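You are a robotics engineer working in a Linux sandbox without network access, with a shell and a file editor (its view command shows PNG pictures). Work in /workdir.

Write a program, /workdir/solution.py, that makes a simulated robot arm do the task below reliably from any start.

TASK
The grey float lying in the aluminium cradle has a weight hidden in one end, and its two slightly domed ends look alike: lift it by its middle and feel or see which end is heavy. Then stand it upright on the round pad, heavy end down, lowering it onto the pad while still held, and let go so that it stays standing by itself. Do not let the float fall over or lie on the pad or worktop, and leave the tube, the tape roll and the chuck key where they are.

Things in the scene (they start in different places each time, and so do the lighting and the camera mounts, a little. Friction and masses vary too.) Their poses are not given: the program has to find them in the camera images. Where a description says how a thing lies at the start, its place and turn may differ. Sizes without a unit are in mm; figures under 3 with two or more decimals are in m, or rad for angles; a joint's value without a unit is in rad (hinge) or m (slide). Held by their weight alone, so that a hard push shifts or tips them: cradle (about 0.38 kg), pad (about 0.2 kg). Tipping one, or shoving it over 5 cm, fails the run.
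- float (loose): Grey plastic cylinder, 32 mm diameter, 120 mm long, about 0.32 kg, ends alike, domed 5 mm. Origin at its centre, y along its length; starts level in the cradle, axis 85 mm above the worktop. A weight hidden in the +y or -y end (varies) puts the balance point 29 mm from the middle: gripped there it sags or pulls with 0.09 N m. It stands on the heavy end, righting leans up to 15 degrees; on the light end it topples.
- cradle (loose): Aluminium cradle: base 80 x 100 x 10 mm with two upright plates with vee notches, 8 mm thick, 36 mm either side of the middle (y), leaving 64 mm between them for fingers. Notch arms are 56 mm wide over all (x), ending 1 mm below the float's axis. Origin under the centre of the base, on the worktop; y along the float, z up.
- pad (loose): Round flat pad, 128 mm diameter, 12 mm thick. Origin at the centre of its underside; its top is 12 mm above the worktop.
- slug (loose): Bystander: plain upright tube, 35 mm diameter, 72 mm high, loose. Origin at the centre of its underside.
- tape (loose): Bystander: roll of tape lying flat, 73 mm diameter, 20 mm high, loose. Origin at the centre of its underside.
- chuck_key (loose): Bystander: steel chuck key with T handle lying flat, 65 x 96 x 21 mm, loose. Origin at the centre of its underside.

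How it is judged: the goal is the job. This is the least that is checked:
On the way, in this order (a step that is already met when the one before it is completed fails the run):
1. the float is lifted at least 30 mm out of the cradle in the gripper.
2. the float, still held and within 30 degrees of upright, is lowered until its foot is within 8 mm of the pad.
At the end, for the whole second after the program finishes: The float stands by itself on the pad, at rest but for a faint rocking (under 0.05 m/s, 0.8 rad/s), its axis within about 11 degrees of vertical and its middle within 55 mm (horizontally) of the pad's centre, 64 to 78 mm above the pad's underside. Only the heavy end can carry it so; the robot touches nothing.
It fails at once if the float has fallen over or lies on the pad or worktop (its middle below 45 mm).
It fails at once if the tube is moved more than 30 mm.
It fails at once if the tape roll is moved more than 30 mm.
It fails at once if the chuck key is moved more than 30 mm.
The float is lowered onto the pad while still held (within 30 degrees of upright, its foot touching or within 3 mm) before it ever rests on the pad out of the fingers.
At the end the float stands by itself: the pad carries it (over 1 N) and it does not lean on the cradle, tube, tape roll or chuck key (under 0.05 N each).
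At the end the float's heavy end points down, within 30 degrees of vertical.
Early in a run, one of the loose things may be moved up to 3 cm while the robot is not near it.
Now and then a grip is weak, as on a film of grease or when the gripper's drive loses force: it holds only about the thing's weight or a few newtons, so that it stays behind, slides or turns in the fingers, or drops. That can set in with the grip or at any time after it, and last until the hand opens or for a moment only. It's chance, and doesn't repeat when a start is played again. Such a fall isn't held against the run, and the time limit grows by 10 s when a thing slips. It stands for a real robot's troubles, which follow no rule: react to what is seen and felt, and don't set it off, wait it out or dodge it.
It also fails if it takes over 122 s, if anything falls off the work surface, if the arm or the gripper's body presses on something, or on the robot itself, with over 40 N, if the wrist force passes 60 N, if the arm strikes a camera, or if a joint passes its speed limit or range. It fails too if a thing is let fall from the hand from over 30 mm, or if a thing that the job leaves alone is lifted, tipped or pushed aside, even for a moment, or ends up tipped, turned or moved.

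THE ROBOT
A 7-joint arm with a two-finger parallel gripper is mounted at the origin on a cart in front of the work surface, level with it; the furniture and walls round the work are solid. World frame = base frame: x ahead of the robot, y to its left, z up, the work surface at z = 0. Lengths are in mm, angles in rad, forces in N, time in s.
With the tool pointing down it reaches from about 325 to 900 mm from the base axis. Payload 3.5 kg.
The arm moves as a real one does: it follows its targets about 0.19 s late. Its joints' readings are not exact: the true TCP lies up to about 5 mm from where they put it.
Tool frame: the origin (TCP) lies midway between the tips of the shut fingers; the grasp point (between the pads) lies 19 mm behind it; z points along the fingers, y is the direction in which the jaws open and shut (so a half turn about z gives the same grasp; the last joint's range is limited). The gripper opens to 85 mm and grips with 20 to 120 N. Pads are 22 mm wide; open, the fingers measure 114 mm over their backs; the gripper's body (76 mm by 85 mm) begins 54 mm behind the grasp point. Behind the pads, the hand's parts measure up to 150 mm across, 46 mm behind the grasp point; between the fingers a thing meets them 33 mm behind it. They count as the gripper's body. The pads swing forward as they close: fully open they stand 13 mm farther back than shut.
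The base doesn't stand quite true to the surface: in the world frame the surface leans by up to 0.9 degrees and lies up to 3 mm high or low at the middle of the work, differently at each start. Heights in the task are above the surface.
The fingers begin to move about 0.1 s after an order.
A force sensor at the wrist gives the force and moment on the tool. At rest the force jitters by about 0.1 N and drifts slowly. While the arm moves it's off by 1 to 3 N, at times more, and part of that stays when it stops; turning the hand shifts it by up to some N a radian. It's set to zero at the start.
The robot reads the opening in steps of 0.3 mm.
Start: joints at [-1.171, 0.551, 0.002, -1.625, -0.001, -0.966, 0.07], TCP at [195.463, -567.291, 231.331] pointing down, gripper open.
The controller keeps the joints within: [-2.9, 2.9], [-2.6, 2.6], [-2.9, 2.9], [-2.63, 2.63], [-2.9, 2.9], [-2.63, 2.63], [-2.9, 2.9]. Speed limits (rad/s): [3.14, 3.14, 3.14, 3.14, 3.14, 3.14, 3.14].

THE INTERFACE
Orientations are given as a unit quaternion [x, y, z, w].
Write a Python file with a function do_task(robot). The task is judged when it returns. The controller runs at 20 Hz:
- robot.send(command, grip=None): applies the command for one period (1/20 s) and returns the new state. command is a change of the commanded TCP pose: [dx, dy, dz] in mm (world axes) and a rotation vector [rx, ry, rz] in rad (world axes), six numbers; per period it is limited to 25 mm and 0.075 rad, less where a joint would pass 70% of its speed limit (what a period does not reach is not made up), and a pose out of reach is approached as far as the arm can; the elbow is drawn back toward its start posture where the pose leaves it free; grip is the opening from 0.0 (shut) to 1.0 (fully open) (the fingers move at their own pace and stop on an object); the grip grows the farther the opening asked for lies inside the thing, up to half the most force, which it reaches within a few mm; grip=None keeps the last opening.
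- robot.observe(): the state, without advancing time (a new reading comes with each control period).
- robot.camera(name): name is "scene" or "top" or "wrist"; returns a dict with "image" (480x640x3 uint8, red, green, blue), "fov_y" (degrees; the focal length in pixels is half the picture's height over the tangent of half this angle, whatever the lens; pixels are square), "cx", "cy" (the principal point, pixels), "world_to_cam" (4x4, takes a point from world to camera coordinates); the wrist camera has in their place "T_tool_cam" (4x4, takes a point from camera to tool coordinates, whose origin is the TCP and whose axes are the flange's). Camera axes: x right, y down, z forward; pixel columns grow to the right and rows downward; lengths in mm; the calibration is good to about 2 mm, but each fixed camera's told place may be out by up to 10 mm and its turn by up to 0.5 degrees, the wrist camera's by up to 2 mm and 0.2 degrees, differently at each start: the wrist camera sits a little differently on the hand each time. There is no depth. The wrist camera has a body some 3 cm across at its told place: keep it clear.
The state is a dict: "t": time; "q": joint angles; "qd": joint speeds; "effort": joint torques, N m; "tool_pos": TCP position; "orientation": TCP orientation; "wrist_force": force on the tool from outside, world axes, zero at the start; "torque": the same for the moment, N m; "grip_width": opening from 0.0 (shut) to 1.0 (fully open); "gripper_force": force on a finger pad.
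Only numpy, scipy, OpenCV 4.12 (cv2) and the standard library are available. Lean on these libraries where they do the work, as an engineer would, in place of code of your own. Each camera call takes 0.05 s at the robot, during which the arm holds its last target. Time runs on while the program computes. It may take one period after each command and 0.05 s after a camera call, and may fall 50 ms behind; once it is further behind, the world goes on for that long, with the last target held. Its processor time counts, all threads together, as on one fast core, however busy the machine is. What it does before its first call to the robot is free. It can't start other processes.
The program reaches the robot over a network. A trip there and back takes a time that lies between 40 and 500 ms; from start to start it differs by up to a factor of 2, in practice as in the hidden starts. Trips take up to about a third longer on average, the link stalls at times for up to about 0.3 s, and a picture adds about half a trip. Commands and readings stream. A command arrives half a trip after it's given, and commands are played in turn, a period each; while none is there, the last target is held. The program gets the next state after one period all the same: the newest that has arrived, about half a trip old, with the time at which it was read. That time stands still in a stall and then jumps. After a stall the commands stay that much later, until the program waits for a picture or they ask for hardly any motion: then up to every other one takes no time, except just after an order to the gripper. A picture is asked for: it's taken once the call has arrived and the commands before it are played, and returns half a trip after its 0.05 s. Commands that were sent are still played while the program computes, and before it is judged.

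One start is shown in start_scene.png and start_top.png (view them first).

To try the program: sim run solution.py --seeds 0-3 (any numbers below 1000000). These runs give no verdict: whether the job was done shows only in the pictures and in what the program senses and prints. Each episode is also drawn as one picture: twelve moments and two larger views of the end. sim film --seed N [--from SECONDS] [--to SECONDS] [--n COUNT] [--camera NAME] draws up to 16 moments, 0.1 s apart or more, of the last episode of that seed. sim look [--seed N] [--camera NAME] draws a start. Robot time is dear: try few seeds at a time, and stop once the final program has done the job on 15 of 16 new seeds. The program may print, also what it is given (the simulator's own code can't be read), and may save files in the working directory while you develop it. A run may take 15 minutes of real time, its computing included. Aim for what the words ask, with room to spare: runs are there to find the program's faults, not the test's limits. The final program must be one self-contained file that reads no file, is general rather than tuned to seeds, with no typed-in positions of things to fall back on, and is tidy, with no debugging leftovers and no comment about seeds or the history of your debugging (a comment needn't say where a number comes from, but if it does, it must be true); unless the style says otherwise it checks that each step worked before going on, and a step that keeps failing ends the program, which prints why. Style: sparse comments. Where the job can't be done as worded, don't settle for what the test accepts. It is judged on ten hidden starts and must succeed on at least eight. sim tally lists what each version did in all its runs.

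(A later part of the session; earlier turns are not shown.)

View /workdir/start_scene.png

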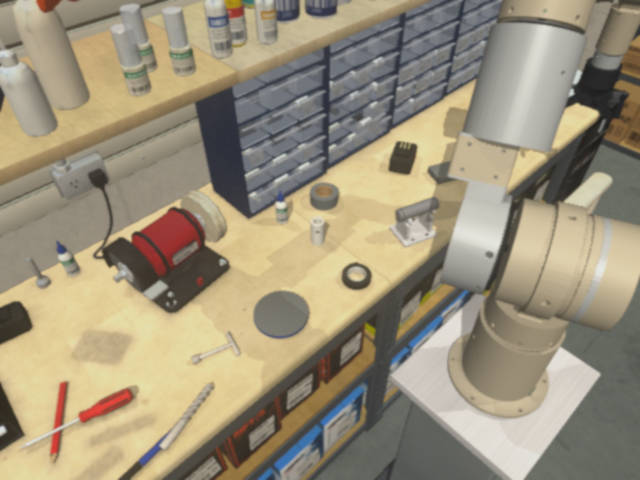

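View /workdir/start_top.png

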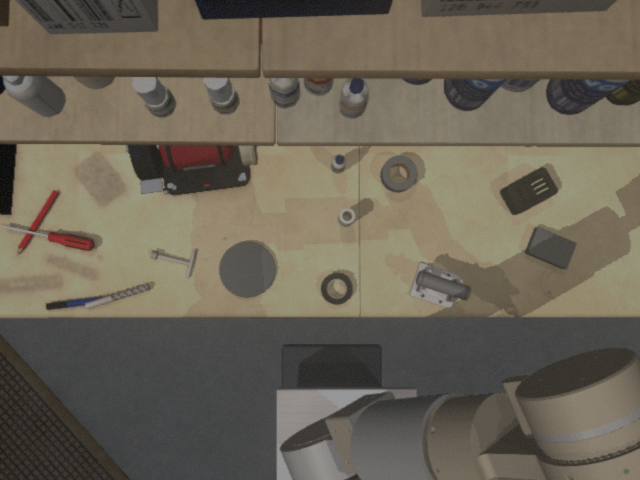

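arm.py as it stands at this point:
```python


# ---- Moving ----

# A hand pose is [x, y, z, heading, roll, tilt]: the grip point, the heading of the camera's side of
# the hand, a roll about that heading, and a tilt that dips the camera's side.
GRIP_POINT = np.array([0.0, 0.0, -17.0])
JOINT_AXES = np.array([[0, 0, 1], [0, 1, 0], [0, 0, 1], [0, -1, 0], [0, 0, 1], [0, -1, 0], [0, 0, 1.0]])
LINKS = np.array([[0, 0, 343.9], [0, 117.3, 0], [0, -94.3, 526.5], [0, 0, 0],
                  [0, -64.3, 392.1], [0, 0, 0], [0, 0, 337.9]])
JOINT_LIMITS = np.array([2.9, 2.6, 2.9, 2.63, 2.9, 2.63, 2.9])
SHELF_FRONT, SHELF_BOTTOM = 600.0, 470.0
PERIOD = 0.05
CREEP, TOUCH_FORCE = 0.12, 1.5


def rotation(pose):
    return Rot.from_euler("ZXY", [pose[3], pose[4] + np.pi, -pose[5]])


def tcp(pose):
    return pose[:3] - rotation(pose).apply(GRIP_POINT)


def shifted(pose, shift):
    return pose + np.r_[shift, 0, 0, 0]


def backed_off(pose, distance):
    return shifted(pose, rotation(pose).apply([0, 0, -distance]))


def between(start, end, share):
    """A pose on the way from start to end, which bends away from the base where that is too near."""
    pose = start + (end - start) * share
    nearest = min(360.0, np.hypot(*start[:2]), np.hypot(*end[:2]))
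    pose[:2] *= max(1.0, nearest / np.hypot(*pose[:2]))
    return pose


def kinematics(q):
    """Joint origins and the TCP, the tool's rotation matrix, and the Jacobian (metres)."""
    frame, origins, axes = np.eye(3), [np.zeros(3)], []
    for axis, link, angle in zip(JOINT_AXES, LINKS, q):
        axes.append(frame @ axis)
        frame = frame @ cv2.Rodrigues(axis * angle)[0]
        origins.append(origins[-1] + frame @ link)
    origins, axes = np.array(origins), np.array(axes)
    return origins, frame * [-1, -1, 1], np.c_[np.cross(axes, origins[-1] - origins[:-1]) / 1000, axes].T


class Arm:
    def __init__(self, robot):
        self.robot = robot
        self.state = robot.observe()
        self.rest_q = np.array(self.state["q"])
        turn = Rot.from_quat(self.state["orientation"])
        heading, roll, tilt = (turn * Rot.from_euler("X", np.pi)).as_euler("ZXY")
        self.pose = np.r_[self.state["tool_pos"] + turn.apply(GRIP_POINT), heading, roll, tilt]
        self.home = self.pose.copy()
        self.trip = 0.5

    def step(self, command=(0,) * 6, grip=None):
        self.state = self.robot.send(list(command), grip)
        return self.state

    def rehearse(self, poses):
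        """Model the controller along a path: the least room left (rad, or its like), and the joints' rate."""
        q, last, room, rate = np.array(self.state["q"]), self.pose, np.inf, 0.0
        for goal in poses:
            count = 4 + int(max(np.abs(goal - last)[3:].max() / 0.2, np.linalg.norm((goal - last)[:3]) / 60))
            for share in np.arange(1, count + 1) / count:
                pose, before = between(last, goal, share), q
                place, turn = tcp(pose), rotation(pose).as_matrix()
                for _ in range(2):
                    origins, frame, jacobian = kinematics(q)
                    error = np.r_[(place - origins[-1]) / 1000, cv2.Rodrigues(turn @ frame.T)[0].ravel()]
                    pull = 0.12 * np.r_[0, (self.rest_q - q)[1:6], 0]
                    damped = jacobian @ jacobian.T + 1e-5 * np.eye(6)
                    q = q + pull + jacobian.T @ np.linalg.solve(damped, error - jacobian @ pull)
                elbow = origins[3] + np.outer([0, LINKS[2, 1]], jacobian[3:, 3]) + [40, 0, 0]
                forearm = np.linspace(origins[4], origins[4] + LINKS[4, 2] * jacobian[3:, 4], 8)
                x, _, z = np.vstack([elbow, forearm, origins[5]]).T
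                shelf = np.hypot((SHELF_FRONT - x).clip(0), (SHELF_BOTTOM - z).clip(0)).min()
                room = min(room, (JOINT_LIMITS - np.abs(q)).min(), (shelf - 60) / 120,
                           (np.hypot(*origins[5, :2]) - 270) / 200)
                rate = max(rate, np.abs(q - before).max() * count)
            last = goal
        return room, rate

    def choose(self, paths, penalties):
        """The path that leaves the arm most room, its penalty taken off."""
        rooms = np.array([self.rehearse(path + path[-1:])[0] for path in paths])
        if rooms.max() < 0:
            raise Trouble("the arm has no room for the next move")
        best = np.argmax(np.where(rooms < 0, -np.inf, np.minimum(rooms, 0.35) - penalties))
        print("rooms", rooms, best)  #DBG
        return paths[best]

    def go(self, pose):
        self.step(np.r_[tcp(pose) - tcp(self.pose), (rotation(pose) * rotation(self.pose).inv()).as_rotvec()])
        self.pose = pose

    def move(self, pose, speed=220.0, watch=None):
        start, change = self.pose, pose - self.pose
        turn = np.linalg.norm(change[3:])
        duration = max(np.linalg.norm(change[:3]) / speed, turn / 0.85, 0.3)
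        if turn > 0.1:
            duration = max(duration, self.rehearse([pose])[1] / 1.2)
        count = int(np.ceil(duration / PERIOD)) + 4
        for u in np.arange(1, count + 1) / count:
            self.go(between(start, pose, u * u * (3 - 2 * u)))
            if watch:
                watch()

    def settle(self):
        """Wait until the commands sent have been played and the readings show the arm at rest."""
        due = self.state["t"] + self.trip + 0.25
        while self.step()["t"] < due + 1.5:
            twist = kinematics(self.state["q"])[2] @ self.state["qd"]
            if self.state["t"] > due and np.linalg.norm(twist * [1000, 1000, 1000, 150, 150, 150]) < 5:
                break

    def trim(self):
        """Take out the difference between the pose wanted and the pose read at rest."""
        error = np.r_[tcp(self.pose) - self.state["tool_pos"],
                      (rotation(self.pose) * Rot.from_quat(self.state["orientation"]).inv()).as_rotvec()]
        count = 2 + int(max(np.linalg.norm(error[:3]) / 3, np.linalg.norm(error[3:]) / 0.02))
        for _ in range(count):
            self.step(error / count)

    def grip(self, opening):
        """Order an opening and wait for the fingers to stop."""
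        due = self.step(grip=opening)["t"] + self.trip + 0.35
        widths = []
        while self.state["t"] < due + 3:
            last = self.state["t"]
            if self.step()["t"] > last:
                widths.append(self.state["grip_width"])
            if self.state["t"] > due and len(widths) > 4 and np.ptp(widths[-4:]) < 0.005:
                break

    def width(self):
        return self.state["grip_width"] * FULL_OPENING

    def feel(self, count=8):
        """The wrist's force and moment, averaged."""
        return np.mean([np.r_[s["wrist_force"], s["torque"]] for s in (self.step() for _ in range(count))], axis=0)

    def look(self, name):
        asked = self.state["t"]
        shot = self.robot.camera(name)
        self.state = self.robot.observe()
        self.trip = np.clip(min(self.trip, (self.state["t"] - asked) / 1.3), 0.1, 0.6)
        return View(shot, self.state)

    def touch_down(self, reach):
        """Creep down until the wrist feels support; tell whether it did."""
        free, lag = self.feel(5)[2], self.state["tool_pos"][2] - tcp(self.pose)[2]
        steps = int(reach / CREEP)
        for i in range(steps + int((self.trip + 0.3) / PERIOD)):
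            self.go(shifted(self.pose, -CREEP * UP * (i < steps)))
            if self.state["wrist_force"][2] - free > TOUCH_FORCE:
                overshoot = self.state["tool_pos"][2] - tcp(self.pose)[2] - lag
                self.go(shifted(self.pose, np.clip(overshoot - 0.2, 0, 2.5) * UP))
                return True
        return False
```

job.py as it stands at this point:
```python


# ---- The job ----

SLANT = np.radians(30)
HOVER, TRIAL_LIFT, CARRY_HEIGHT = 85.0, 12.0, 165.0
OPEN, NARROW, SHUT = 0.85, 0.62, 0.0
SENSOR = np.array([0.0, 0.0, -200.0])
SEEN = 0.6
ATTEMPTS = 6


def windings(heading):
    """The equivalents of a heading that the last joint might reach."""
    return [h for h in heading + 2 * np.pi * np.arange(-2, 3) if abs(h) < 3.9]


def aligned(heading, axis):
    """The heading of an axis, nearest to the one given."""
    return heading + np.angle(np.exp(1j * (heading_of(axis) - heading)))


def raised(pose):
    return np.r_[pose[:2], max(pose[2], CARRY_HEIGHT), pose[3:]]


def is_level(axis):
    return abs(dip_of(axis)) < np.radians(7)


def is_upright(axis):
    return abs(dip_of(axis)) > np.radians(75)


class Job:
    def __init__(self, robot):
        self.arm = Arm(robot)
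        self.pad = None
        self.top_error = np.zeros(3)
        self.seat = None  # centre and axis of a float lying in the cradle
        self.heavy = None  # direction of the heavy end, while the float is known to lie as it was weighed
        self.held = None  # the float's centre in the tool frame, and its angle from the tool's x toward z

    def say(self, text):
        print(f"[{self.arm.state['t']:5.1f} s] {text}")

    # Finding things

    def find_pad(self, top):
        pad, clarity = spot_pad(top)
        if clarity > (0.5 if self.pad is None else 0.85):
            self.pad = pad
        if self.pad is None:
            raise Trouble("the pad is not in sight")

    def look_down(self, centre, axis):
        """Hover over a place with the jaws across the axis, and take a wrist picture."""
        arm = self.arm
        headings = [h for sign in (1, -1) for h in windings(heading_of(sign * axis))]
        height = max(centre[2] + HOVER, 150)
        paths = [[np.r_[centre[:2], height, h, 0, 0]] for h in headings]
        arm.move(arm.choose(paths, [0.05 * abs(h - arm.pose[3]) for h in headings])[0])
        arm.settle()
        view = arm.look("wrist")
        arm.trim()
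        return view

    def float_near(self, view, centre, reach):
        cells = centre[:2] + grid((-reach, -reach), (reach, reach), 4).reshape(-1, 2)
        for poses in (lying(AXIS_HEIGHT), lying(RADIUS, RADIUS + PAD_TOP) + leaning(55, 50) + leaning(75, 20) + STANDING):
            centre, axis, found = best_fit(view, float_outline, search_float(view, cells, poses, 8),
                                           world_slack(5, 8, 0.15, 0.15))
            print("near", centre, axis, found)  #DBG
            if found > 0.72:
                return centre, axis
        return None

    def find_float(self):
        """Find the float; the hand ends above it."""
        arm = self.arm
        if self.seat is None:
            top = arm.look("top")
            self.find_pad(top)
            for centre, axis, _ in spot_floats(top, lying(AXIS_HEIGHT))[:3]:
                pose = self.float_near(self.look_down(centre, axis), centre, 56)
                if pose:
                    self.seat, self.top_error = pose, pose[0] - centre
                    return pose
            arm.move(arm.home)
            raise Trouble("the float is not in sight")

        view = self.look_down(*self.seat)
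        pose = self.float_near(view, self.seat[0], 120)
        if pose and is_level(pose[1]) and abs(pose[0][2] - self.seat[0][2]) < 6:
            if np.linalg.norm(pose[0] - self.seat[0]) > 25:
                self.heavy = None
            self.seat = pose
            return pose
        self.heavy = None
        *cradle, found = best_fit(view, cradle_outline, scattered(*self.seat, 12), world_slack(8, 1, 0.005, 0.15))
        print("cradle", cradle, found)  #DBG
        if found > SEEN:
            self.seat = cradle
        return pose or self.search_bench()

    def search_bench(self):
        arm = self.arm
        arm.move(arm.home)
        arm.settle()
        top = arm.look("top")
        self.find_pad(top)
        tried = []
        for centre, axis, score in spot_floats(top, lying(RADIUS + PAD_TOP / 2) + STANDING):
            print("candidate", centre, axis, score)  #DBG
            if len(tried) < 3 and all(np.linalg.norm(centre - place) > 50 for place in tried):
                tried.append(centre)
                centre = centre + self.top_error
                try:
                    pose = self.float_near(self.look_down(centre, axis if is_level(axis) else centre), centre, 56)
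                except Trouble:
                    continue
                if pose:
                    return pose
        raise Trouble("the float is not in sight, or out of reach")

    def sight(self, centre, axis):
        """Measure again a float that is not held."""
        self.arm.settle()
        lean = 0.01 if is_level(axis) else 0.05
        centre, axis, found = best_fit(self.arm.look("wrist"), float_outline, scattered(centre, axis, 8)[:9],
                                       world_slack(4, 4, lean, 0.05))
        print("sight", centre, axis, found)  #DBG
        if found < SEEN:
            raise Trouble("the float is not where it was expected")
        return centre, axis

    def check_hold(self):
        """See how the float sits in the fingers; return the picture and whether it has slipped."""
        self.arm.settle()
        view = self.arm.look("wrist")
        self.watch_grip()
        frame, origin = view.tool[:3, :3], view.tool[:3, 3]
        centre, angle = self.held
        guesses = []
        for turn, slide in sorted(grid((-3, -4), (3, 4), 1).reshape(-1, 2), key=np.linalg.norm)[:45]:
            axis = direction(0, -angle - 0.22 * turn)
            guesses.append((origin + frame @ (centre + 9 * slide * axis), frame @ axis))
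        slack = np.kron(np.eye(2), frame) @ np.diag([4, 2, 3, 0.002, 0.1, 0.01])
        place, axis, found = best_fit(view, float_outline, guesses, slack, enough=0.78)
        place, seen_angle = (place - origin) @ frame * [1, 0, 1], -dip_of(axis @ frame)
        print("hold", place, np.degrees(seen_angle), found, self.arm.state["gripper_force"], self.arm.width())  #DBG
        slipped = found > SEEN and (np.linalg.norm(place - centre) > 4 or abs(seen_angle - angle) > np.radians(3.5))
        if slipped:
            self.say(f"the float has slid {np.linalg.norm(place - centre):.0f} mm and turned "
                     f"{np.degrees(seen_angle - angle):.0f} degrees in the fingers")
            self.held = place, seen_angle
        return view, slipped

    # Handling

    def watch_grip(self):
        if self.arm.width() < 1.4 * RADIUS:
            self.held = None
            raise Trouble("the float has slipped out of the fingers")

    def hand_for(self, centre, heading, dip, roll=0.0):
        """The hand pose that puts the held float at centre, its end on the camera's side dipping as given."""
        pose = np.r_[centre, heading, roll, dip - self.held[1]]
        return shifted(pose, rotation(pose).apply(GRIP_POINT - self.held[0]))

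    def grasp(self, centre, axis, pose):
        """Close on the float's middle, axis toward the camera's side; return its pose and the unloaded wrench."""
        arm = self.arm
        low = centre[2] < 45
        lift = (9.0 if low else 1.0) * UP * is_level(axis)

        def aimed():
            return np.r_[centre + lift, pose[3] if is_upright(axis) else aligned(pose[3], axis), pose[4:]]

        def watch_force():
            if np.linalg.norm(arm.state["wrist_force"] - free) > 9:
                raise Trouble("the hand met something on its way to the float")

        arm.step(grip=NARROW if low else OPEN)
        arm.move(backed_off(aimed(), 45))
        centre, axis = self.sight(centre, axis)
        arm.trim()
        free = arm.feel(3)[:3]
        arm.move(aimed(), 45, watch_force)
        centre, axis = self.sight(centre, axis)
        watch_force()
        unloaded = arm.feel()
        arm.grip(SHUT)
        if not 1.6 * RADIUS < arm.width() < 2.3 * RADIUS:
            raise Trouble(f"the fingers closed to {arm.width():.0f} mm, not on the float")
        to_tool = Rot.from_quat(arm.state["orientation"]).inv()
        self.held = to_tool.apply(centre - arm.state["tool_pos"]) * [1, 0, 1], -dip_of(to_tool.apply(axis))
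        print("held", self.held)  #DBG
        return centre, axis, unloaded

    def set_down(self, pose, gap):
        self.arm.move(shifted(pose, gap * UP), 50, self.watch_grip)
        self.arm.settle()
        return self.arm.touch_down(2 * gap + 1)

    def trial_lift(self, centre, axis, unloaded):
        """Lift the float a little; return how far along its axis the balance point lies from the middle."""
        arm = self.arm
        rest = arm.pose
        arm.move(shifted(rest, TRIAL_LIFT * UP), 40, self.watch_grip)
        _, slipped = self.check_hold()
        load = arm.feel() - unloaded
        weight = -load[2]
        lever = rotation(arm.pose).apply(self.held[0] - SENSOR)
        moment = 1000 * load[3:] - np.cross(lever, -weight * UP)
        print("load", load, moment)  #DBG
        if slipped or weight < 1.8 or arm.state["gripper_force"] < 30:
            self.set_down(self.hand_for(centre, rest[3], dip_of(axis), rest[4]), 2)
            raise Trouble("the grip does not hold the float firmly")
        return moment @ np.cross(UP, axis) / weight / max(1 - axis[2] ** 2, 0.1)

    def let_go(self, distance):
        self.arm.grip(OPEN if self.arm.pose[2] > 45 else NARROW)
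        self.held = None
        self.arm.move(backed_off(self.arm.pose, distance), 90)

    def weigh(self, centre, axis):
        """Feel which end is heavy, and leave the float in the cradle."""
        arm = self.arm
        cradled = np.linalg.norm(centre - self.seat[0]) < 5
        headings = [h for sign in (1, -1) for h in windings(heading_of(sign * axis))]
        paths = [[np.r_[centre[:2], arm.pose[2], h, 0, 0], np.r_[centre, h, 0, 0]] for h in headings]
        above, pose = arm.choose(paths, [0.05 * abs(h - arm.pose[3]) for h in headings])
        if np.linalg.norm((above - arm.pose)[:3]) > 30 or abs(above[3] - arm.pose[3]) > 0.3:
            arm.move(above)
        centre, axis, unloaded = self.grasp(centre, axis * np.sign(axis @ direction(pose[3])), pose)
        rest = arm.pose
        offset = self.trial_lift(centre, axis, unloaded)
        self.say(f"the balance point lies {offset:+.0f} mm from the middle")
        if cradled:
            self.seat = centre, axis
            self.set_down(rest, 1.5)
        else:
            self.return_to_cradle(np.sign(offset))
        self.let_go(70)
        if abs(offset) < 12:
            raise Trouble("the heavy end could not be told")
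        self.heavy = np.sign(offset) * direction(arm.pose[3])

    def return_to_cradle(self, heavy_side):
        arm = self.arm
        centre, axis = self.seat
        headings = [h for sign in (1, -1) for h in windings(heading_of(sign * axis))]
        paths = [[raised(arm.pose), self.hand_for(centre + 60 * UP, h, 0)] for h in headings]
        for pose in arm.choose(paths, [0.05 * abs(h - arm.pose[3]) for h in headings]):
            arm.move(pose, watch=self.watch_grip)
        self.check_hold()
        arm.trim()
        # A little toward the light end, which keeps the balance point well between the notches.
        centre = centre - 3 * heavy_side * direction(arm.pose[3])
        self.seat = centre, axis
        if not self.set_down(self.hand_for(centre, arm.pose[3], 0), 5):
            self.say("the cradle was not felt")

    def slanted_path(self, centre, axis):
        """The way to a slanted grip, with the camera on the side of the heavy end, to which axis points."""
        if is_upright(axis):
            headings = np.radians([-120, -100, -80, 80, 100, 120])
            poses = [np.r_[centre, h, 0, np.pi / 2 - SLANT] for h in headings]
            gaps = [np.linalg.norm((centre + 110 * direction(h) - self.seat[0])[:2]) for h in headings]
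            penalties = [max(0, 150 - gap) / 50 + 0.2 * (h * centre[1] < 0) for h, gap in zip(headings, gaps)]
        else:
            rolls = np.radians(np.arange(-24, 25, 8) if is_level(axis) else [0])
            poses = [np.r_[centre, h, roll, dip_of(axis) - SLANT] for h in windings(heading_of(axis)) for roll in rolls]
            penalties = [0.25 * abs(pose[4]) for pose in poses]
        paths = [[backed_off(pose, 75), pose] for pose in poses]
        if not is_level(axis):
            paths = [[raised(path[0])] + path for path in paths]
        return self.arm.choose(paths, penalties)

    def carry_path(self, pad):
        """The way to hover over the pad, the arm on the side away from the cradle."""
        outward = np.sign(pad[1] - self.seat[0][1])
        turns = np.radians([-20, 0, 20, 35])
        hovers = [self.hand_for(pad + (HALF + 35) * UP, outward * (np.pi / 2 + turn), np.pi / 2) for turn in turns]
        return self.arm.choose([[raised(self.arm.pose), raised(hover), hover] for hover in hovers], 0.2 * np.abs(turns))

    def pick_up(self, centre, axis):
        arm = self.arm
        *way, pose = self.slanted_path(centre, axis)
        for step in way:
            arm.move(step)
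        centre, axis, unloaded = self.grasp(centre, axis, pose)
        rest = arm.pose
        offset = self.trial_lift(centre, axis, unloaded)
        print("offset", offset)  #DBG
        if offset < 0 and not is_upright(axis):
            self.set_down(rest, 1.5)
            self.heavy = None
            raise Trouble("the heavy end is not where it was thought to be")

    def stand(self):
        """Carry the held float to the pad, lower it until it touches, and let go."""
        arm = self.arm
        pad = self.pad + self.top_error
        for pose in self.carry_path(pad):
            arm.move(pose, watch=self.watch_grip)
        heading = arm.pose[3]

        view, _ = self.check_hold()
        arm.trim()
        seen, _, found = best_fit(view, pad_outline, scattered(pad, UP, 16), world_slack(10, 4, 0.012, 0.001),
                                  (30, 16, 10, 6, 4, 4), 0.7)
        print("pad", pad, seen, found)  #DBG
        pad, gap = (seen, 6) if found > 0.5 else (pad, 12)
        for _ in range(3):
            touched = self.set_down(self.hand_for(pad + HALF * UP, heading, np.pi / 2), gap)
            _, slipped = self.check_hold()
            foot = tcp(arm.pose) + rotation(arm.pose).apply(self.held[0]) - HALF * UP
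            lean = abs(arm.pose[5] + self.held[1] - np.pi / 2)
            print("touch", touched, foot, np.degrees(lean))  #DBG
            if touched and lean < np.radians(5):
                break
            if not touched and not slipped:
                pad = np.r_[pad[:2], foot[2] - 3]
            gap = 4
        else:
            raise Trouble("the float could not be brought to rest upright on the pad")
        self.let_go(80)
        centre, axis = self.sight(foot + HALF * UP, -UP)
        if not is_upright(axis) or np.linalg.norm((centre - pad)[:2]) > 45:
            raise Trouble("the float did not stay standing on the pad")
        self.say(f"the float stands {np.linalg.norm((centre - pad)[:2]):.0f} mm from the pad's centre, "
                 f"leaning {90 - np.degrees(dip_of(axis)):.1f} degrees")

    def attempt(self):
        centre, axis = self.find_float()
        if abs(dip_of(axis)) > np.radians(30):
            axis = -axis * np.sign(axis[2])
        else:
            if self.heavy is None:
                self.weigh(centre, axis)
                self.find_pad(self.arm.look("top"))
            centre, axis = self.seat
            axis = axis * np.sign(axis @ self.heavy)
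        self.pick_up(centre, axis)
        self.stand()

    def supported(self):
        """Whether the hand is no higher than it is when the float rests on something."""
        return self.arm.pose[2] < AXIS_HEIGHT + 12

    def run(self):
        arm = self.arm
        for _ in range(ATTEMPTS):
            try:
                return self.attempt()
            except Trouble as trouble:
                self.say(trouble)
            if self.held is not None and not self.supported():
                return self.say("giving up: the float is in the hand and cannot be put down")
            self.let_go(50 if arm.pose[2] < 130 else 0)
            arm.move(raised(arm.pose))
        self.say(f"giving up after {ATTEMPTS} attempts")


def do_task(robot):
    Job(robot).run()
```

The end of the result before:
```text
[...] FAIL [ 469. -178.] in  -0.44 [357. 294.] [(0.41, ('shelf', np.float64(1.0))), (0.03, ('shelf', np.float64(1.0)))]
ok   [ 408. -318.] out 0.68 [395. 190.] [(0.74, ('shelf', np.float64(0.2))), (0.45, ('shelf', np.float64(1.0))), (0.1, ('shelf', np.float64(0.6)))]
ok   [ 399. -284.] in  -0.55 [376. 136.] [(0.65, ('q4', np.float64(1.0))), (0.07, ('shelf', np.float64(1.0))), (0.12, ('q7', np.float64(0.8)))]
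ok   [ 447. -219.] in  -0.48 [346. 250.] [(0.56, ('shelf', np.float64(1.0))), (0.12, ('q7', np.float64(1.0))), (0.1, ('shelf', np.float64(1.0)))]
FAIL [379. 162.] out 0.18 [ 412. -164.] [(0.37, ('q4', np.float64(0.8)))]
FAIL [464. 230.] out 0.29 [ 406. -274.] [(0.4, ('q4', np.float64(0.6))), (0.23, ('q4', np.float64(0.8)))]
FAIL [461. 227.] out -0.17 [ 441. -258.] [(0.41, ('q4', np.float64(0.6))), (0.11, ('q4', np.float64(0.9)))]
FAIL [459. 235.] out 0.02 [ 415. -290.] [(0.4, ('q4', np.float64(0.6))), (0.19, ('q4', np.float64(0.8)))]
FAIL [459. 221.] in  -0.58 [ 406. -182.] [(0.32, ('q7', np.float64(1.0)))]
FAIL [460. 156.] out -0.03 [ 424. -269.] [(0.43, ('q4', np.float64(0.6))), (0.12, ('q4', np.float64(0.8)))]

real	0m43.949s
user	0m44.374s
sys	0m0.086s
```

```bash
cd /workdir; python3 - <<'E'
s=open('arm.py').read()
a=s.index("    def rehearse");b=s.index("    def settle")
s=s[:a]+'''    def rehearse(self, path):
        """Model the controller along a path: the least room left (rad, or its like), and each leg's joint rate."""
        q, last, room, rates = np.array(self.state["q"]), self.pose, np.inf, []
        for goal in path:
            count = 4 + int(max(np.abs(goal - last)[3:].max() / 0.2, np.linalg.norm((goal - last)[:3]) / 60))
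            track = [q]
            for share in np.arange(1, count + 1) / count:
                pose = between(last, goal, share)
                place, turn = tcp(pose), rotation(pose).as_matrix()
                for _ in range(2):
                    origins, frame, jacobian = kinematics(q)
                    error = np.r_[(place - origins[-1]) / 1000, cv2.Rodrigues(turn @ frame.T)[0].ravel()]
                    pull = 0.1 * np.r_[0, (self.rest_q - q)[1:6], 0]
                    damped = jacobian @ jacobian.T + 1e-5 * np.eye(6)
                    q = q + pull + jacobian.T @ np.linalg.solve(damped, error - jacobian @ pull)
                room = min(room, room_at(q, origins, jacobian))
                track.append(q)
            rates.append(np.abs(np.diff(track, axis=0)).max() * count)
            last = goal
        return room, rates

    def rank(self, paths, penalties):
        """The path that leaves the arm most room, its penalty taken off; and that room."""
        rooms = np.array([self.rehearse(path + path[-1:])[0] for path in paths])
        best = np.argmax(np.minimum(rooms, 0.3) - np.where(rooms < 0, 9, penalties))
        print("rooms", rooms, best)  #DBG
        return paths[best], rooms[best]

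    def choose(self, paths, penalties):
        path, room = self.rank(paths, penalties)
        if room < 0:
            raise Trouble("the arm has no room for the next move")
        return path

    def go(self, pose):
        self.step(np.r_[tcp(pose) - tcp(self.pose), (rotation(pose) * rotation(self.pose).inv()).as_rotvec()])
        self.pose = pose

    def move(self, *path, speed=240.0, watch=None):
        """Follow the poses given, easing in and out and rounding the corners."""
        track = [self.pose]
        for goal, rate in zip(path, self.rehearse(path)[1]):
            start, change = track[-1], goal - track[-1]
            duration = max(np.linalg.norm(change[:3]) / speed, np.linalg.norm(change[3:]) / 1.1, rate / 1.6)
            count = int(duration / PERIOD) + 1
            track += [between(start, goal, share) for share in np.arange(1, count + 1) / count]
        window = np.hanning(min(len(track) + 4, 13))[1:-1]
        track = np.pad(track, ((len(window) - 2, len(window) - 1), (0, 0)), mode="edge")
        for pose in np.transpose([np.convolve(column, window / window.sum(), "valid") for column in track.T]):
            self.go(pose)
            if watch:
                watch()

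'''+s[b:]
s=s.replace("class Arm:",'''def room_at(q, origins, jacobian):
    """The least of the margins to the joints' limits, the shelf over the bench and the arm's own base."""
    elbow = origins[3] + np.outer([0, LINKS[2, 1]], jacobian[3:, 3]) + [40, 0, 0]
    forearm = np.linspace(origins[4], origins[4] + LINKS[4, 2] * jacobian[3:, 4], 8)
    x, _, z = np.vstack([elbow, forearm, origins[5]]).T
    shelf = np.hypot((SHELF_FRONT - x).clip(0), (SHELF_BOTTOM - z).clip(0)).min()
    return min((JOINT_LIMITS - np.abs(q)).min(), (shelf - 60) / 120, (np.hypot(*origins[5, :2]) - 270) / 200)


class Arm:''')
open('arm.py','w').write(s)

s=open('job.py').read()
s=s.replace("arm.move(aimed(), 45, watch_force)","arm.move(aimed(), speed=45, watch=watch_force)").replace("gap * UP), 50, self.watch_grip)","gap * UP), speed=50, watch=self.watch_grip)").replace("UP), 40, self.watch_grip)","UP), speed=40, watch=self.watch_grip)").replace("distance), 90)","distance), speed=90)")
s=s.replace("arm.move(backed_off(aimed(), 45))","arm.move(*way, backed_off(aimed(), 45))").replace("def grasp(self, centre, axis, pose):","def grasp(self, centre, axis, path):").replace("        low = centre[2] < 45\n","        *way, pose = path\n        low = centre[2] < 45\n")
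a=s.index("    def weigh");b=s.index("        rest = arm.pose\n        offset = self.trial_lift(centre, axis, unloaded)\n        print")
s=s[:a]+'''    def weigh(self, centre, axis):
        """Feel which end is heavy, and leave the float in the cradle, lying so that it can be gripped at a slant."""
        arm = self.arm
        cradled = np.linalg.norm(centre - self.seat[0]) < 5
        headings = [h for sign in (1, -1) for h in windings(heading_of(sign * axis))]
        paths = [[np.r_[centre[:2], arm.pose[2], h, 0, 0], np.r_[centre, h, 0, 0]] for h in headings]
        path = arm.choose(paths, [0.05 * abs(h - arm.pose[3]) for h in headings])
        centre, axis, unloaded = self.grasp(centre, axis * np.sign(axis @ direction(path[-1][3])), path)
        if cradled:
            self.seat = centre, axis
        seat, along = self.seat
        choices = [(heavy, arm.rank(*self.slanted_paths(seat, heavy))[1]) for heavy in (along, -along)]
        rest = arm.pose
        offset = self.trial_lift(centre, axis, unloaded)
        self.say(f"the balance point lies {offset:+.0f} mm from the middle")
        side = np.sign(offset)
        heavy = max(choices, key=lambda c: min(c[1], 0.25) + 0.12 * (cradled and c[0] @ axis * side > 0))[0]
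        if cradled and (heavy @ axis * side > 0 or abs(offset) < 12):
            self.set_down(rest, 1.5)
        else:
            self.lay_in_cradle(heavy, side, AXIS_HEIGHT + 28 if cradled else CARRY_HEIGHT)
        self.let_go(70)
        if abs(offset) < 12:
            raise Trouble("the heavy end could not be told")
        self.heavy = heavy

    def lay_in_cradle(self, heavy, side, height):
        """Lay the held float, heavy on the given side of the hand, with that end pointing along heavy."""
        arm = self.arm
        # A little toward the light end, which keeps the balance point well between the notches.
        centre = self.seat[0] - 4 * heavy
        paths = [[raised(arm.pose, height), raised(self.hand_for(centre, h, 0), height)]
                 for h in windings(heading_of(side * heavy))]
        arm.move(*arm.choose(paths, np.zeros(len(paths))), watch=self.watch_grip)
        self.check_hold()
        arm.trim()
        self.seat = centre, heavy
        if not self.set_down(self.hand_for(centre, arm.pose[3], 0), 5):
            raise Trouble("the cradle was not felt under the float")

    def slanted_paths(self, centre, axis):
        """Ways to a slanted grip, with the camera on the side of the heavy end, to which axis points."""
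        if is_upright(axis):
            headings = np.radians([-120, -100, -80, 80, 100, 120])
            poses = [np.r_[centre, h, 0, np.pi / 2 - SLANT] for h in headings]
            gaps = [np.linalg.norm((centre + 110 * direction(h) - self.seat[0])[:2]) for h in headings]
            penalties = [max(0, 150 - gap) / 50 + 0.2 * (h * centre[1] < 0) for h, gap in zip(headings, gaps)]
        else:
            rolls = np.radians([-24, -12, 0, 12, 24] if is_level(axis) else [0])
            poses = [np.r_[centre, h, roll, dip_of(axis) - SLANT] for h in windings(heading_of(axis)) for roll in rolls]
            penalties = [0.2 * abs(pose[4]) for pose in poses]
        height = centre[2] + 70 if is_level(axis) else CARRY_HEIGHT
        return [[np.r_[centre[:2], height, pose[3], 0, 0], raised(backed_off(pose, 75), height), backed_off(pose, 75), pose]
                for pose in poses], penalties

    def carry_path(self, pad):
        """The way to hover over the pad, the arm on the side away from the cradle."""
        start = raised(self.arm.pose)
        outward = np.sign(pad[1] - self.seat[0][1])
        paths, penalties = [], []
        for turn in np.radians([-15, 0, 15, 30]):
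            hover = self.hand_for(pad + (HALF + 35) * UP, outward * (np.pi / 2 + turn), np.pi / 2)
            turned = np.r_[0.3 * start[:2] + 0.7 * hover[:2], CARRY_HEIGHT, hover[3], 0, 0]
            paths += [[start, raised(hover), hover], [start, np.r_[start[:4], 0, 0], turned, raised(hover), hover]]
            penalties += [0.2 * abs(turn), 0.2 * abs(turn) + 0.04]
        return self.arm.choose(paths, penalties)

    def pick_up(self, centre, axis):
        arm = self.arm
        centre, axis, unloaded = self.grasp(centre, axis, arm.choose(*self.slanted_paths(centre, axis)))
'''+s[b:]
s=s.replace('''        for pose in self.carry_path(pad):
            arm.move(pose, watch=self.watch_grip)
''','''        arm.move(*self.carry_path(pad), watch=self.watch_grip)
''')
s=s.replace('''def raised(pose):
    return np.r_[pose[:2], max(pose[2], CARRY_HEIGHT), pose[3:]]''','''def raised(pose, height=CARRY_HEIGHT):
    return np.r_[pose[:2], max(pose[2], height), pose[3:]]''')
open('job.py','w').write(s)
E
cat > mc.py <<'E'
import sys,time
src=open('vis.py').read()+open('arm.py').read()+open('job.py').read()
src=src.replace("        return room, rates","        self.q_end=q;self.why=min(W)[1]\n        return room, rates").replace("        for goal in path:\n            count","        W.clear()\n        for goal in path:\n            count").replace("    return min((JOINT_LIMITS - np.abs(q)).min()","""    t=np.r_[JOINT_LIMITS - np.abs(q),(shelf - 60) / 120,(np.hypot(*origins[5, :2]) - 270) / 200];W.append((t.min(),['q1','q2','q3','q4','q5','q6','q7','shelf','base'][t.argmin()]))
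    return min((JOINT_LIMITS - np.abs(q)).min()""")
W=[]
exec('\n'.join(l for l in src.split('\n') if '#DBG' not in l))
np.set_printoptions(precision=2,suppress=True,linewidth=170)
class Rb:
    def observe(s): return dict(q=np.array([-1.171,0.551,0.002,-1.625,-0.001,-0.966,0.07]),tool_pos=np.array([195.463,-567.291,231.331]),orientation=[0.814,-0.58,0,0],t=0)
rng=np.random.default_rng(int(sys.argv[2]));nt=0
for n in range(int(sys.argv[1])):
    j=Job(Rb());a=j.arm;s=rng.choice([-1,1]);c=np.array([rng.uniform(345,480),s*rng.uniform(120,320),85]);yaw=rng.uniform(-.7,.7);hs=rng.choice([-1,1]);ax=direction(hs*np.pi/2+yaw)
    pad=np.array([rng.uniform(345,480),-s*rng.uniform(130,310),12]);res=[];j.seat=c,ax;turn=False
    def do(path):
        r,_=a.rehearse(path+path[-1:]);res.append((round(float(r),2),a.why));a.state=dict(q=a.q_end);a.pose=path[-1]
    try:
        H=[h for sg in (1,-1) for h in windings(heading_of(sg*ax))]
        do(a.choose([[np.r_[c[:2],170,h,0,0]] for h in H],[0.05*abs(h-a.pose[3]) for h in H]))
        do([shifted(a.pose,-85*UP)]);res.pop();t=time.time()
        ch=[(h,a.rank(*j.slanted_paths(c,h))[1]) for h in (ax,-ax)];t1=time.time()-t
        heavy=max(ch,key=lambda k:min(k[1],.25)+.12*(k[0]@ax>0))[0];turn=heavy@ax<0;nt+=turn
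        if turn:
            P=[[raised(a.pose,113),np.r_[c[:2],113,h,0,0],np.r_[c,h,0,0]] for h in windings(a.pose[3]+np.pi)];do(a.choose(P,np.zeros(len(P))))
        do([shifted(a.pose,70*UP)]);res.pop()
        do(a.choose(*j.slanted_paths(c,heavy)));roll=a.pose[4]
        j.held=GRIP_POINT,SLANT;t=time.time()
        do(j.carry_path(pad));ok=True;t2=time.time()-t
    except Trouble: ok=False
    if not ok or min(r[0] for r in res)<0.13: print('ok  ' if ok else 'FAIL',c[:2].round(),'in ' if hs*s<0 else 'out',round(yaw*s,2),'T' if turn else '-',np.array([k[1] for k in ch]),pad[:2].round(),res)
print('turned',nt,t1,t2)
E
for k in 0 1 2 3; do OMP_NUM_THREADS=1 python3 mc.py 60 $k > mc$k.txt & done; wait; cat mc?.txt
```

```text
turned 8 0.20351481437683105 0.17017102241516113
turned 6 0.19379353523254395 0.22368526458740234
turned 4 0.20646047592163086 0.17971229553222656
turned 7 0.28798770904541016 0.24487805366516113
```

```bash
cd /workdir; sed -i 's/(shelf - 60) \/ 120/(shelf - 70) \/ 120/' arm.py mc.py; for k in 0 1 2 3; do OMP_NUM_THREADS=1 python3 mc.py 60 $k > mc$k.txt & done; wait; cat mc?.txt
cp job.py job_rock.py; python3 - <<'E'
s=open('job_rock.py').read()
s=s.replace("        if not is_upright(axis) or np.linalg","""        for i in range(10):
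            for _ in range(i % 3): arm.step()
            c, a, f = fit_outline(arm.look("wrist"), float_outline, centre, -UP, world_slack(4, 4, .1, .05), (8, 4, 4, 4))
            print("rock %.2f" % arm.state["t"], c, np.degrees(a[:2]), f)
        if not is_upright(axis) or np.linalg""")
open('job_rock.py','w').write(s)
E
cat vis.py arm.py job_rock.py hook.py > dev.py; sim run dev.py --seeds 5-8
```

```text
turned 10 0.26067423820495605 0.21611833572387695
turned 8 0.2292790412902832 0.2478621006011963
turned 6 0.2030777931213379 0.1707139015197754
turned 10 0.19811224937438965 0.17022252082824707
seed 5: ran (57.92 s, 1.02 s of it while the program computed)
  peaks (forces smoothed over 0.04 s; joint_speed as a share of its limit): {'wrist_N': 16.81, 'joint_speed': 0.45}
  printed:
    rooms [0.562 0.678] 1
    near [ 406.449 -282.483   76.691] [0.265 0.964 0.022] 0.9574271077563381
    rooms [0.565 0.633] 1
    sight [ 406.314 -282.624   77.363] [-0.263 -0.965 -0.019] 1.0
    sight [ 406.019 -282.71    77.181] [-0.261 -0.965 -0.014] 0.982607368881035
    held (array([  0.137,   0.   , -15.639]), np.float64(0.01449823437262627))
    rooms [-0.104  0.153  0.591  0.477  0.266] 2
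    rooms [-0.183  0.213  0.521  0.526  0.14 ] 2
    hold [  0.264   0.    -14.43 ] 4.123834656484054 0.982607368881035 59.57786321640015 30.0983606557377
    load [-0.098  0.06  -3.418  0.102 -0.008 -0.004] [101.213  -7.669  -4.231]
    [ 14.9 s] the balance point lies +29 mm from the middle
    rooms [-0.104  0.153  0.59   0.477  0.266] 2
    sight [ 406.056 -283.18    77.08 ] [-0.271 -0.962 -0.018] 0.9405399431259602
    sight [ 406.05  -282.917   77.574] [-0.268 -0.963 -0.017] 1.0
    held (array([ -0.324,   0.   , -16.583]), np.float64(0.5261265260749934))
    hold [ -0.316   0.    -14.326] 32.78456659757986 0.9682458365518543 60.288652181625366 30.0983606557377
    load [-0.148 -0.037 -3.288  0.376 -0.093 -0.002] [ 93.927 -14.023  -1.58 ]
    offset 28.66987269936526
    rooms [-0.13   0.332 -0.048  0.331  0.055  0.327  0.162  0.319] 3
    hold [ -0.488   0.    -11.789] 33.27789495263038 0.9682458365518543 60.40763854980469 30.0983606557377
    [ 38.3 s] the float has slid 5 mm and turned 3 degrees in the fingers
    pad [389.63  202.48    3.914] [388.198 206.482   8.277] 0.9811320754716981
    hold [ -0.982   0.    -11.072] 29.309610039245793 0.9682458365518543 60.83279371261597 30.0983606557377
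    [ 45.1 s] the float has slid 1 mm and turned -4 degrees in the fingers
    touch True [388.198 205.611   8.381] 3.968284913384598
    sight [388.138 209.352  67.216] [ 0.003  0.015 -1.   ] 0.9229582069908973
    rock 49.65 [388.167 209.967  67.275] [ 0.224 -1.035] 0.9428090415820634
    rock 50.39 [388.282 209.318  67.258] [0.035 0.82 ] 0.9622504486493763
    rock 51.14 [388.417 209.376  67.425] [-0.139  1.691] 0.9229582069908973
    rock 51.88 [388.377 209.507  67.261] [-0.008  0.265] 0.9428090415820634
    rock 52.62 [388.406 209.338  67.201] [0.018 0.286] 0.90267093384844
    rock 53.46 [388.603 209.826  67.375] [-0.179 -0.476] 0.9229582069908973
    rock 54.00 [388.521 209.641  67.441] [-0.147  0.745] 0.9622504486493763
    rock 54.84 [388.528 209.492  67.299] [-0.171  0.667] 0.9428090415820634
    rock 55.68 [388.549 209.552  67.265] [-0.178  0.014] 0.927960727138337
    rock 56.32 [388.524 209.466  67.467] [-0.207  1.381] 0.9428090415820634
    [ 56.3 s] the float stands 3 mm from the pad's centre, leaning 0.9 degrees
    log 88049
seed 6: ran (57.28 s, 0.92 s of it while the program computed)
  peaks (forces smoothed over 0.04 s; joint_speed as a share of its limit): {'wrist_N': 20.49, 'joint_speed': 0.5}
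  printed:
    rooms [0.271 0.378] 1
    near [387.259 183.697  88.171] [0.035 0.999 0.011] 1.0
    rooms [0.411 0.472] 1
    sight [387.003 183.37   87.894] [-0.035 -0.999 -0.007] 1.0
    sight [387.038 183.2    88.23 ] [-0.035 -0.999 -0.004] 0.9649012813540153
    held (array([  0.312,   0.   , -16.026]), np.float64(0.0033709975525689803))
    rooms [ 0.143  0.482  0.328  0.125 -0.057] 2
    rooms [-0.295 -0.369  0.307  0.374 -0.015] 2
    hold [  0.266   0.    -15.772] 0.5199112477767653 1.0 59.46371555328369 30.0983606557377
    load [ 0.039  0.059 -3.334  0.101 -0.007 -0.004] [100.084  -7.264  -4.036]
    [ 16.2 s] the balance point lies +30 mm from the middle
    rooms [ 0.143  0.511  0.328  0.125 -0.057] 2
    sight [386.725 183.464  86.635] [-0.034 -0.999 -0.005] 1.0
    sight [386.832 183.706  87.341] [-0.035 -0.999 -0.005] 1.0
    held (array([ -0.525,   0.   , -16.711]), np.float64(0.5258296078851683))
    hold [ -0.361   0.    -16.218] 30.442725250701454 1.0 59.41097795963287 30.377049180327862
    load [-0.188 -0.045 -3.286  0.392 -0.009 -0.007] [94.766  1.094 -6.91 ]
    offset 28.80725068146419
    rooms [0.163 0.002 0.342 0.342 0.342 0.342 0.342 0.342] 2
    hold [ -0.382   0.    -15.262] 30.39990369213355 1.0 59.57922399044037 30.0983606557377
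    pad [ 450.105 -199.293   15.001] [ 446.081 -198.937   12.524] 0.9803921568627451
    hold [ -0.185   0.    -15.968] 31.957381894268032 0.8606629658238704 60.15423238277435 30.0983606557377
    touch True [ 446.081 -198.937   13.754] 0.0
    sight [ 442.227 -191.895   72.688] [ 0.059 -0.038 -0.998] 0.9428090415820634
    rock 48.38 [ 444.78  -189.911   72.502] [ 0.912 -3.851] 0.90267093384844
    rock 49.26 [ 447.221 -189.279   72.388] [-1.403 -4.396] 0.9229582069908973
    rock 50.18 [ 445.831 -189.432   72.459] [ 0.02  -5.065] 0.9428090415820634
    rock 50.88 [ 447.904 -189.43    72.36 ] [-1.946 -5.195] 0.8606629658238704
    rock 51.73 [ 444.954 -189.524   72.431] [ 0.757 -5.285] 0.9229582069908973
    rock 52.63 [ 447.949 -189.585   72.409] [-2.043 -5.078] 0.90267093384844
    rock 53.33 [ 445.874 -189.091   72.267] [ 0.005 -5.577] 0.90267093384844
    rock 54.14 [ 446.21  -189.149   72.316] [-0.352 -5.296] 0.9428090415820634
    rock 54.96 [ 447.402 -189.228   72.443] [-1.488 -4.717] 0.9229582069908973
    rock 55.59 [ 446.382 -189.46    72.428] [-0.617 -4.697] 0.9622504486493763
    [ 55.6 s] the float stands 8 mm from the pad's centre, leaning 4.0 degrees
    log 57227
seed 7: ran (64.56 s, 1.44 s of it while the program computed)
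  peaks (forces smoothed over 0.04 s; joint_speed as a share of its limit): {'wrist_N': 18.09, 'joint_speed': 0.5}
  printed:
    rooms [0.444 0.561] 1
    near [ 396.55  -183.794   81.064] [0.275 0.961 0.018] 1.0
    rooms [0.429 0.496] 1
    sight [ 396.339 -183.984   80.877] [-0.276 -0.961 -0.014] 1.0
    sight [ 396.278 -184.267   81.821] [-0.277 -0.961 -0.012] 1.0
    held (array([  0.265,  -0.   , -16.58 ]), np.float64(0.011823428358489018))
    rooms [-0.09   0.187  0.503  0.423  0.222] 2
    rooms [-0.487  0.082  0.389  0.389  0.213] 2
    hold [  0.229  -0.    -15.794] -0.11715781899875581 0.982607368881035 59.47356998920441 30.0983606557377
    load [-0.064  0.004 -3.51  -0.081  0.024  0.001] [-81.805  24.565   0.718]
    [ 16.3 s] the balance point lies -24 mm from the middle
    rooms [-0.49   0.079  0.407  0.407  0.211] 2
    sight [ 395.34  -184.245   79.628] [0.276 0.961 0.01 ] 0.9797958971132712
    sight [ 395.006 -184.658   80.333] [0.276 0.961 0.01 ] 1.0
    held (array([ -0.521,  -0.   , -16.761]), np.float64(0.5254103667386708))
    hold [ -0.339  -0.    -17.091] 30.6101441534134 1.0 59.417656660079956 30.377049180327862
    load [ 0.073 -0.004 -3.435 -0.401  0.118 -0.002] [-93.523  29.674  -1.986]
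    offset 28.558196375395806
    rooms [0.458 0.457 0.452 0.445 0.442 0.432 0.43  0.419] 2
    hold [ -0.478  -0.    -15.434] 30.88429792343145 1.0 59.5892608165741 30.377049180327862
    pad [396.503 228.657   7.89 ] [397.908 229.726  12.002] 0.9818181818181818
    hold [ -0.605  -0.    -15.399] 30.01135419137151 0.7934920476158722 59.88184869289398 30.377049180327862
    touch True [397.908 229.726  13.662] 0.0
    sight [396.491 229.45   71.093] [ 0.006  0.048 -0.999] 0.7846914939903075
    rock 54.33 [396.621 229.827  71.395] [0.214 4.741] 0.8050764858994133
    rock 55.19 [396.712 229.826  71.353] [0.038 4.717] 0.8249579113843054
    rock 56.25 [396.257 231.72   71.553] [ 0.707 -1.96 ] 0.7071067811865476
    rock 57.12 [396.312 231.432  71.524] [ 0.681 -1.806] 0.7200822998230956
    rock 58.06 [396.54  231.365  71.503] [ 0.406 -1.618] 0.7328281087929399
    rock 59.17 [396.44  229.762  71.259] [0.38  4.213] 0.8050764858994133
    rock 60.05 [396.366 229.671  71.364] [0.418 4.426] 0.7846914939903075
    rock 61.08 [396.435 231.554  71.523] [ 0.577 -1.986] 0.7200822998230956
    rock 62.11 [396.414 231.536  71.71 ] [ 0.588 -1.067] 0.7200822998230956
    rock 62.92 [396.474 229.572  71.207] [0.423 4.362] 0.8443713418650368
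    [ 62.9 s] the float stands 1 mm from the pad's centre, leaning 2.8 degrees
    log 61538
seed 8: ran (82.52 s, 1.3 s of it while the program computed)
  peaks (forces smoothed over 0.04 s; joint_speed as a share of its limit): {'wrist_N': 11.69, 'joint_speed': 0.46}
  printed:
    rooms [0.272 0.367] 1
    near [383.497 241.695  81.827] [-0.267  0.964 -0.003] 1.0
    rooms [0.465 0.524] 1
    sight [383.757 241.591  82.514] [ 0.267 -0.964  0.005] 1.0
    sight [383.782 241.4    83.156] [ 0.268 -0.963  0.007] 1.0
    held (array([  0.039,  -0.   , -16.429]), np.float64(-0.006570370805040885))
    rooms [0.537 0.537 0.443 0.276 0.165] 2
    rooms [-0.172 -0.067  0.415  0.152 -0.224] 2
    hold [  0.223  -0.    -16.532] -0.8544983209417686 1.0 59.46082949638367 30.0983606557377
    load [-0.071  0.08  -3.522 -0.096 -0.022  0.   ] [-96.493 -22.183   0.184]
    [ 16.7 s] the balance point lies -28 mm from the middle
    rooms [-0.163 -0.073  0.425  0.149 -0.225] 2
    sight [383.162 239.477  82.806] [-0.267  0.964 -0.004] 0.9797958971132712
    sight [383.083 239.061  82.93 ] [-0.266  0.964 -0.002] 1.0
    held (array([ -0.737,  -0.   , -16.29 ]), np.float64(0.5187097355054547))
    hold [ -2.385  -0.    -10.474] 38.06960134312916 1.0 20.533366799354553 31.21311475409836
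    [ 35.7 s] the float has slid 6 mm and turned 8 degrees in the fingers
    load [-0.67  -0.634 -0.509 -0.156  0.105  0.113] [-110.713  117.853  112.642]
    [ 38.4 s] the grip does not hold the float firmly
    rooms [0.219 0.546] 1
    near [382.014 239.659  81.69 ] [-0.262  0.965  0.007] 0.9847319278346619
    rooms [-0.968 -0.137  0.493  0.12  -0.205] 2
    sight [381.963 240.085  82.325] [-0.263  0.965  0.005] 0.9805806756909202
    sight [381.771 239.847  82.534] [-0.262  0.965  0.004] 1.0
    held (array([ -0.587,  -0.   , -16.3  ]), np.float64(0.5259489246752768))
    hold [ -0.441  -0.    -15.894] 30.502188644289266 1.0 59.423121213912964 30.377049180327862
    load [-0.072  0.042 -3.447 -0.401 -0.114  0.002] [-94.187 -30.166   2.132]
    offset 28.665055087909664
    rooms [-0.562 -0.2   -0.569  0.131 -0.442  0.365 -0.438  0.361] 5
    hold [ -0.446  -0.    -14.365] 30.68434919337169 1.0 59.572851061820984 30.377049180327862
    pad [ 481.975 -268.022    8.658] [ 482.591 -270.784   10.373] 1.0
    hold [ -0.546  -0.    -14.392] 29.885610922696436 0.9622504486493763 59.942362904548645 30.377049180327862
    touch True [ 482.591 -270.784   12.31 ] 0.0
    sight [ 482.81  -273.335   70.316] [ 0.01   0.046 -0.999] 0.8471083712209392
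    rock 73.93 [ 482.767 -273.959   70.229] [0.815 4.388] 0.8471083712209392
    rock 74.70 [ 482.878 -273.871   70.11 ] [0.863 4.723] 0.8680277773333192
    rock 75.58 [ 483.192 -273.219   70.152] [0.241 2.837] 0.816496580927726
    rock 76.29 [ 482.916 -273.901   70.009] [0.834 5.165] 0.9229582069908973
    rock 77.11 [ 483.588 -271.638   70.148] [-1.115 -3.893] 0.8471083712209392
    rock 77.90 [ 483.26  -272.992   70.028] [0.32  3.278] 0.8606629658238704
    rock 78.66 [ 483.156 -273.412   70.063] [0.505 3.874] 0.8606629658238704
    rock 79.43 [ 483.389 -272.865   70.485] [-0.359  0.058] 0.8388704928078611
    rock 80.27 [ 483.142 -273.495   70.122] [0.377 3.658] 0.8606629658238704
    rock 80.91 [ 483.194 -273.322   70.126] [0.339 3.358] 0.8388704928078611
    [ 80.9 s] the float stands 3 mm from the pad's centre, leaning 2.7 degrees
    log 80946
seed 5 drawn, picture: /workdir/pics/film_9_5.png
seed 6 drawn, picture: /workdir/pics/film_9_6.png
seed 7 drawn, picture: /workdir/pics/film_9_7.png
seed 8 drawn, picture: /workdir/pics/film_9_8.png
4 run
```

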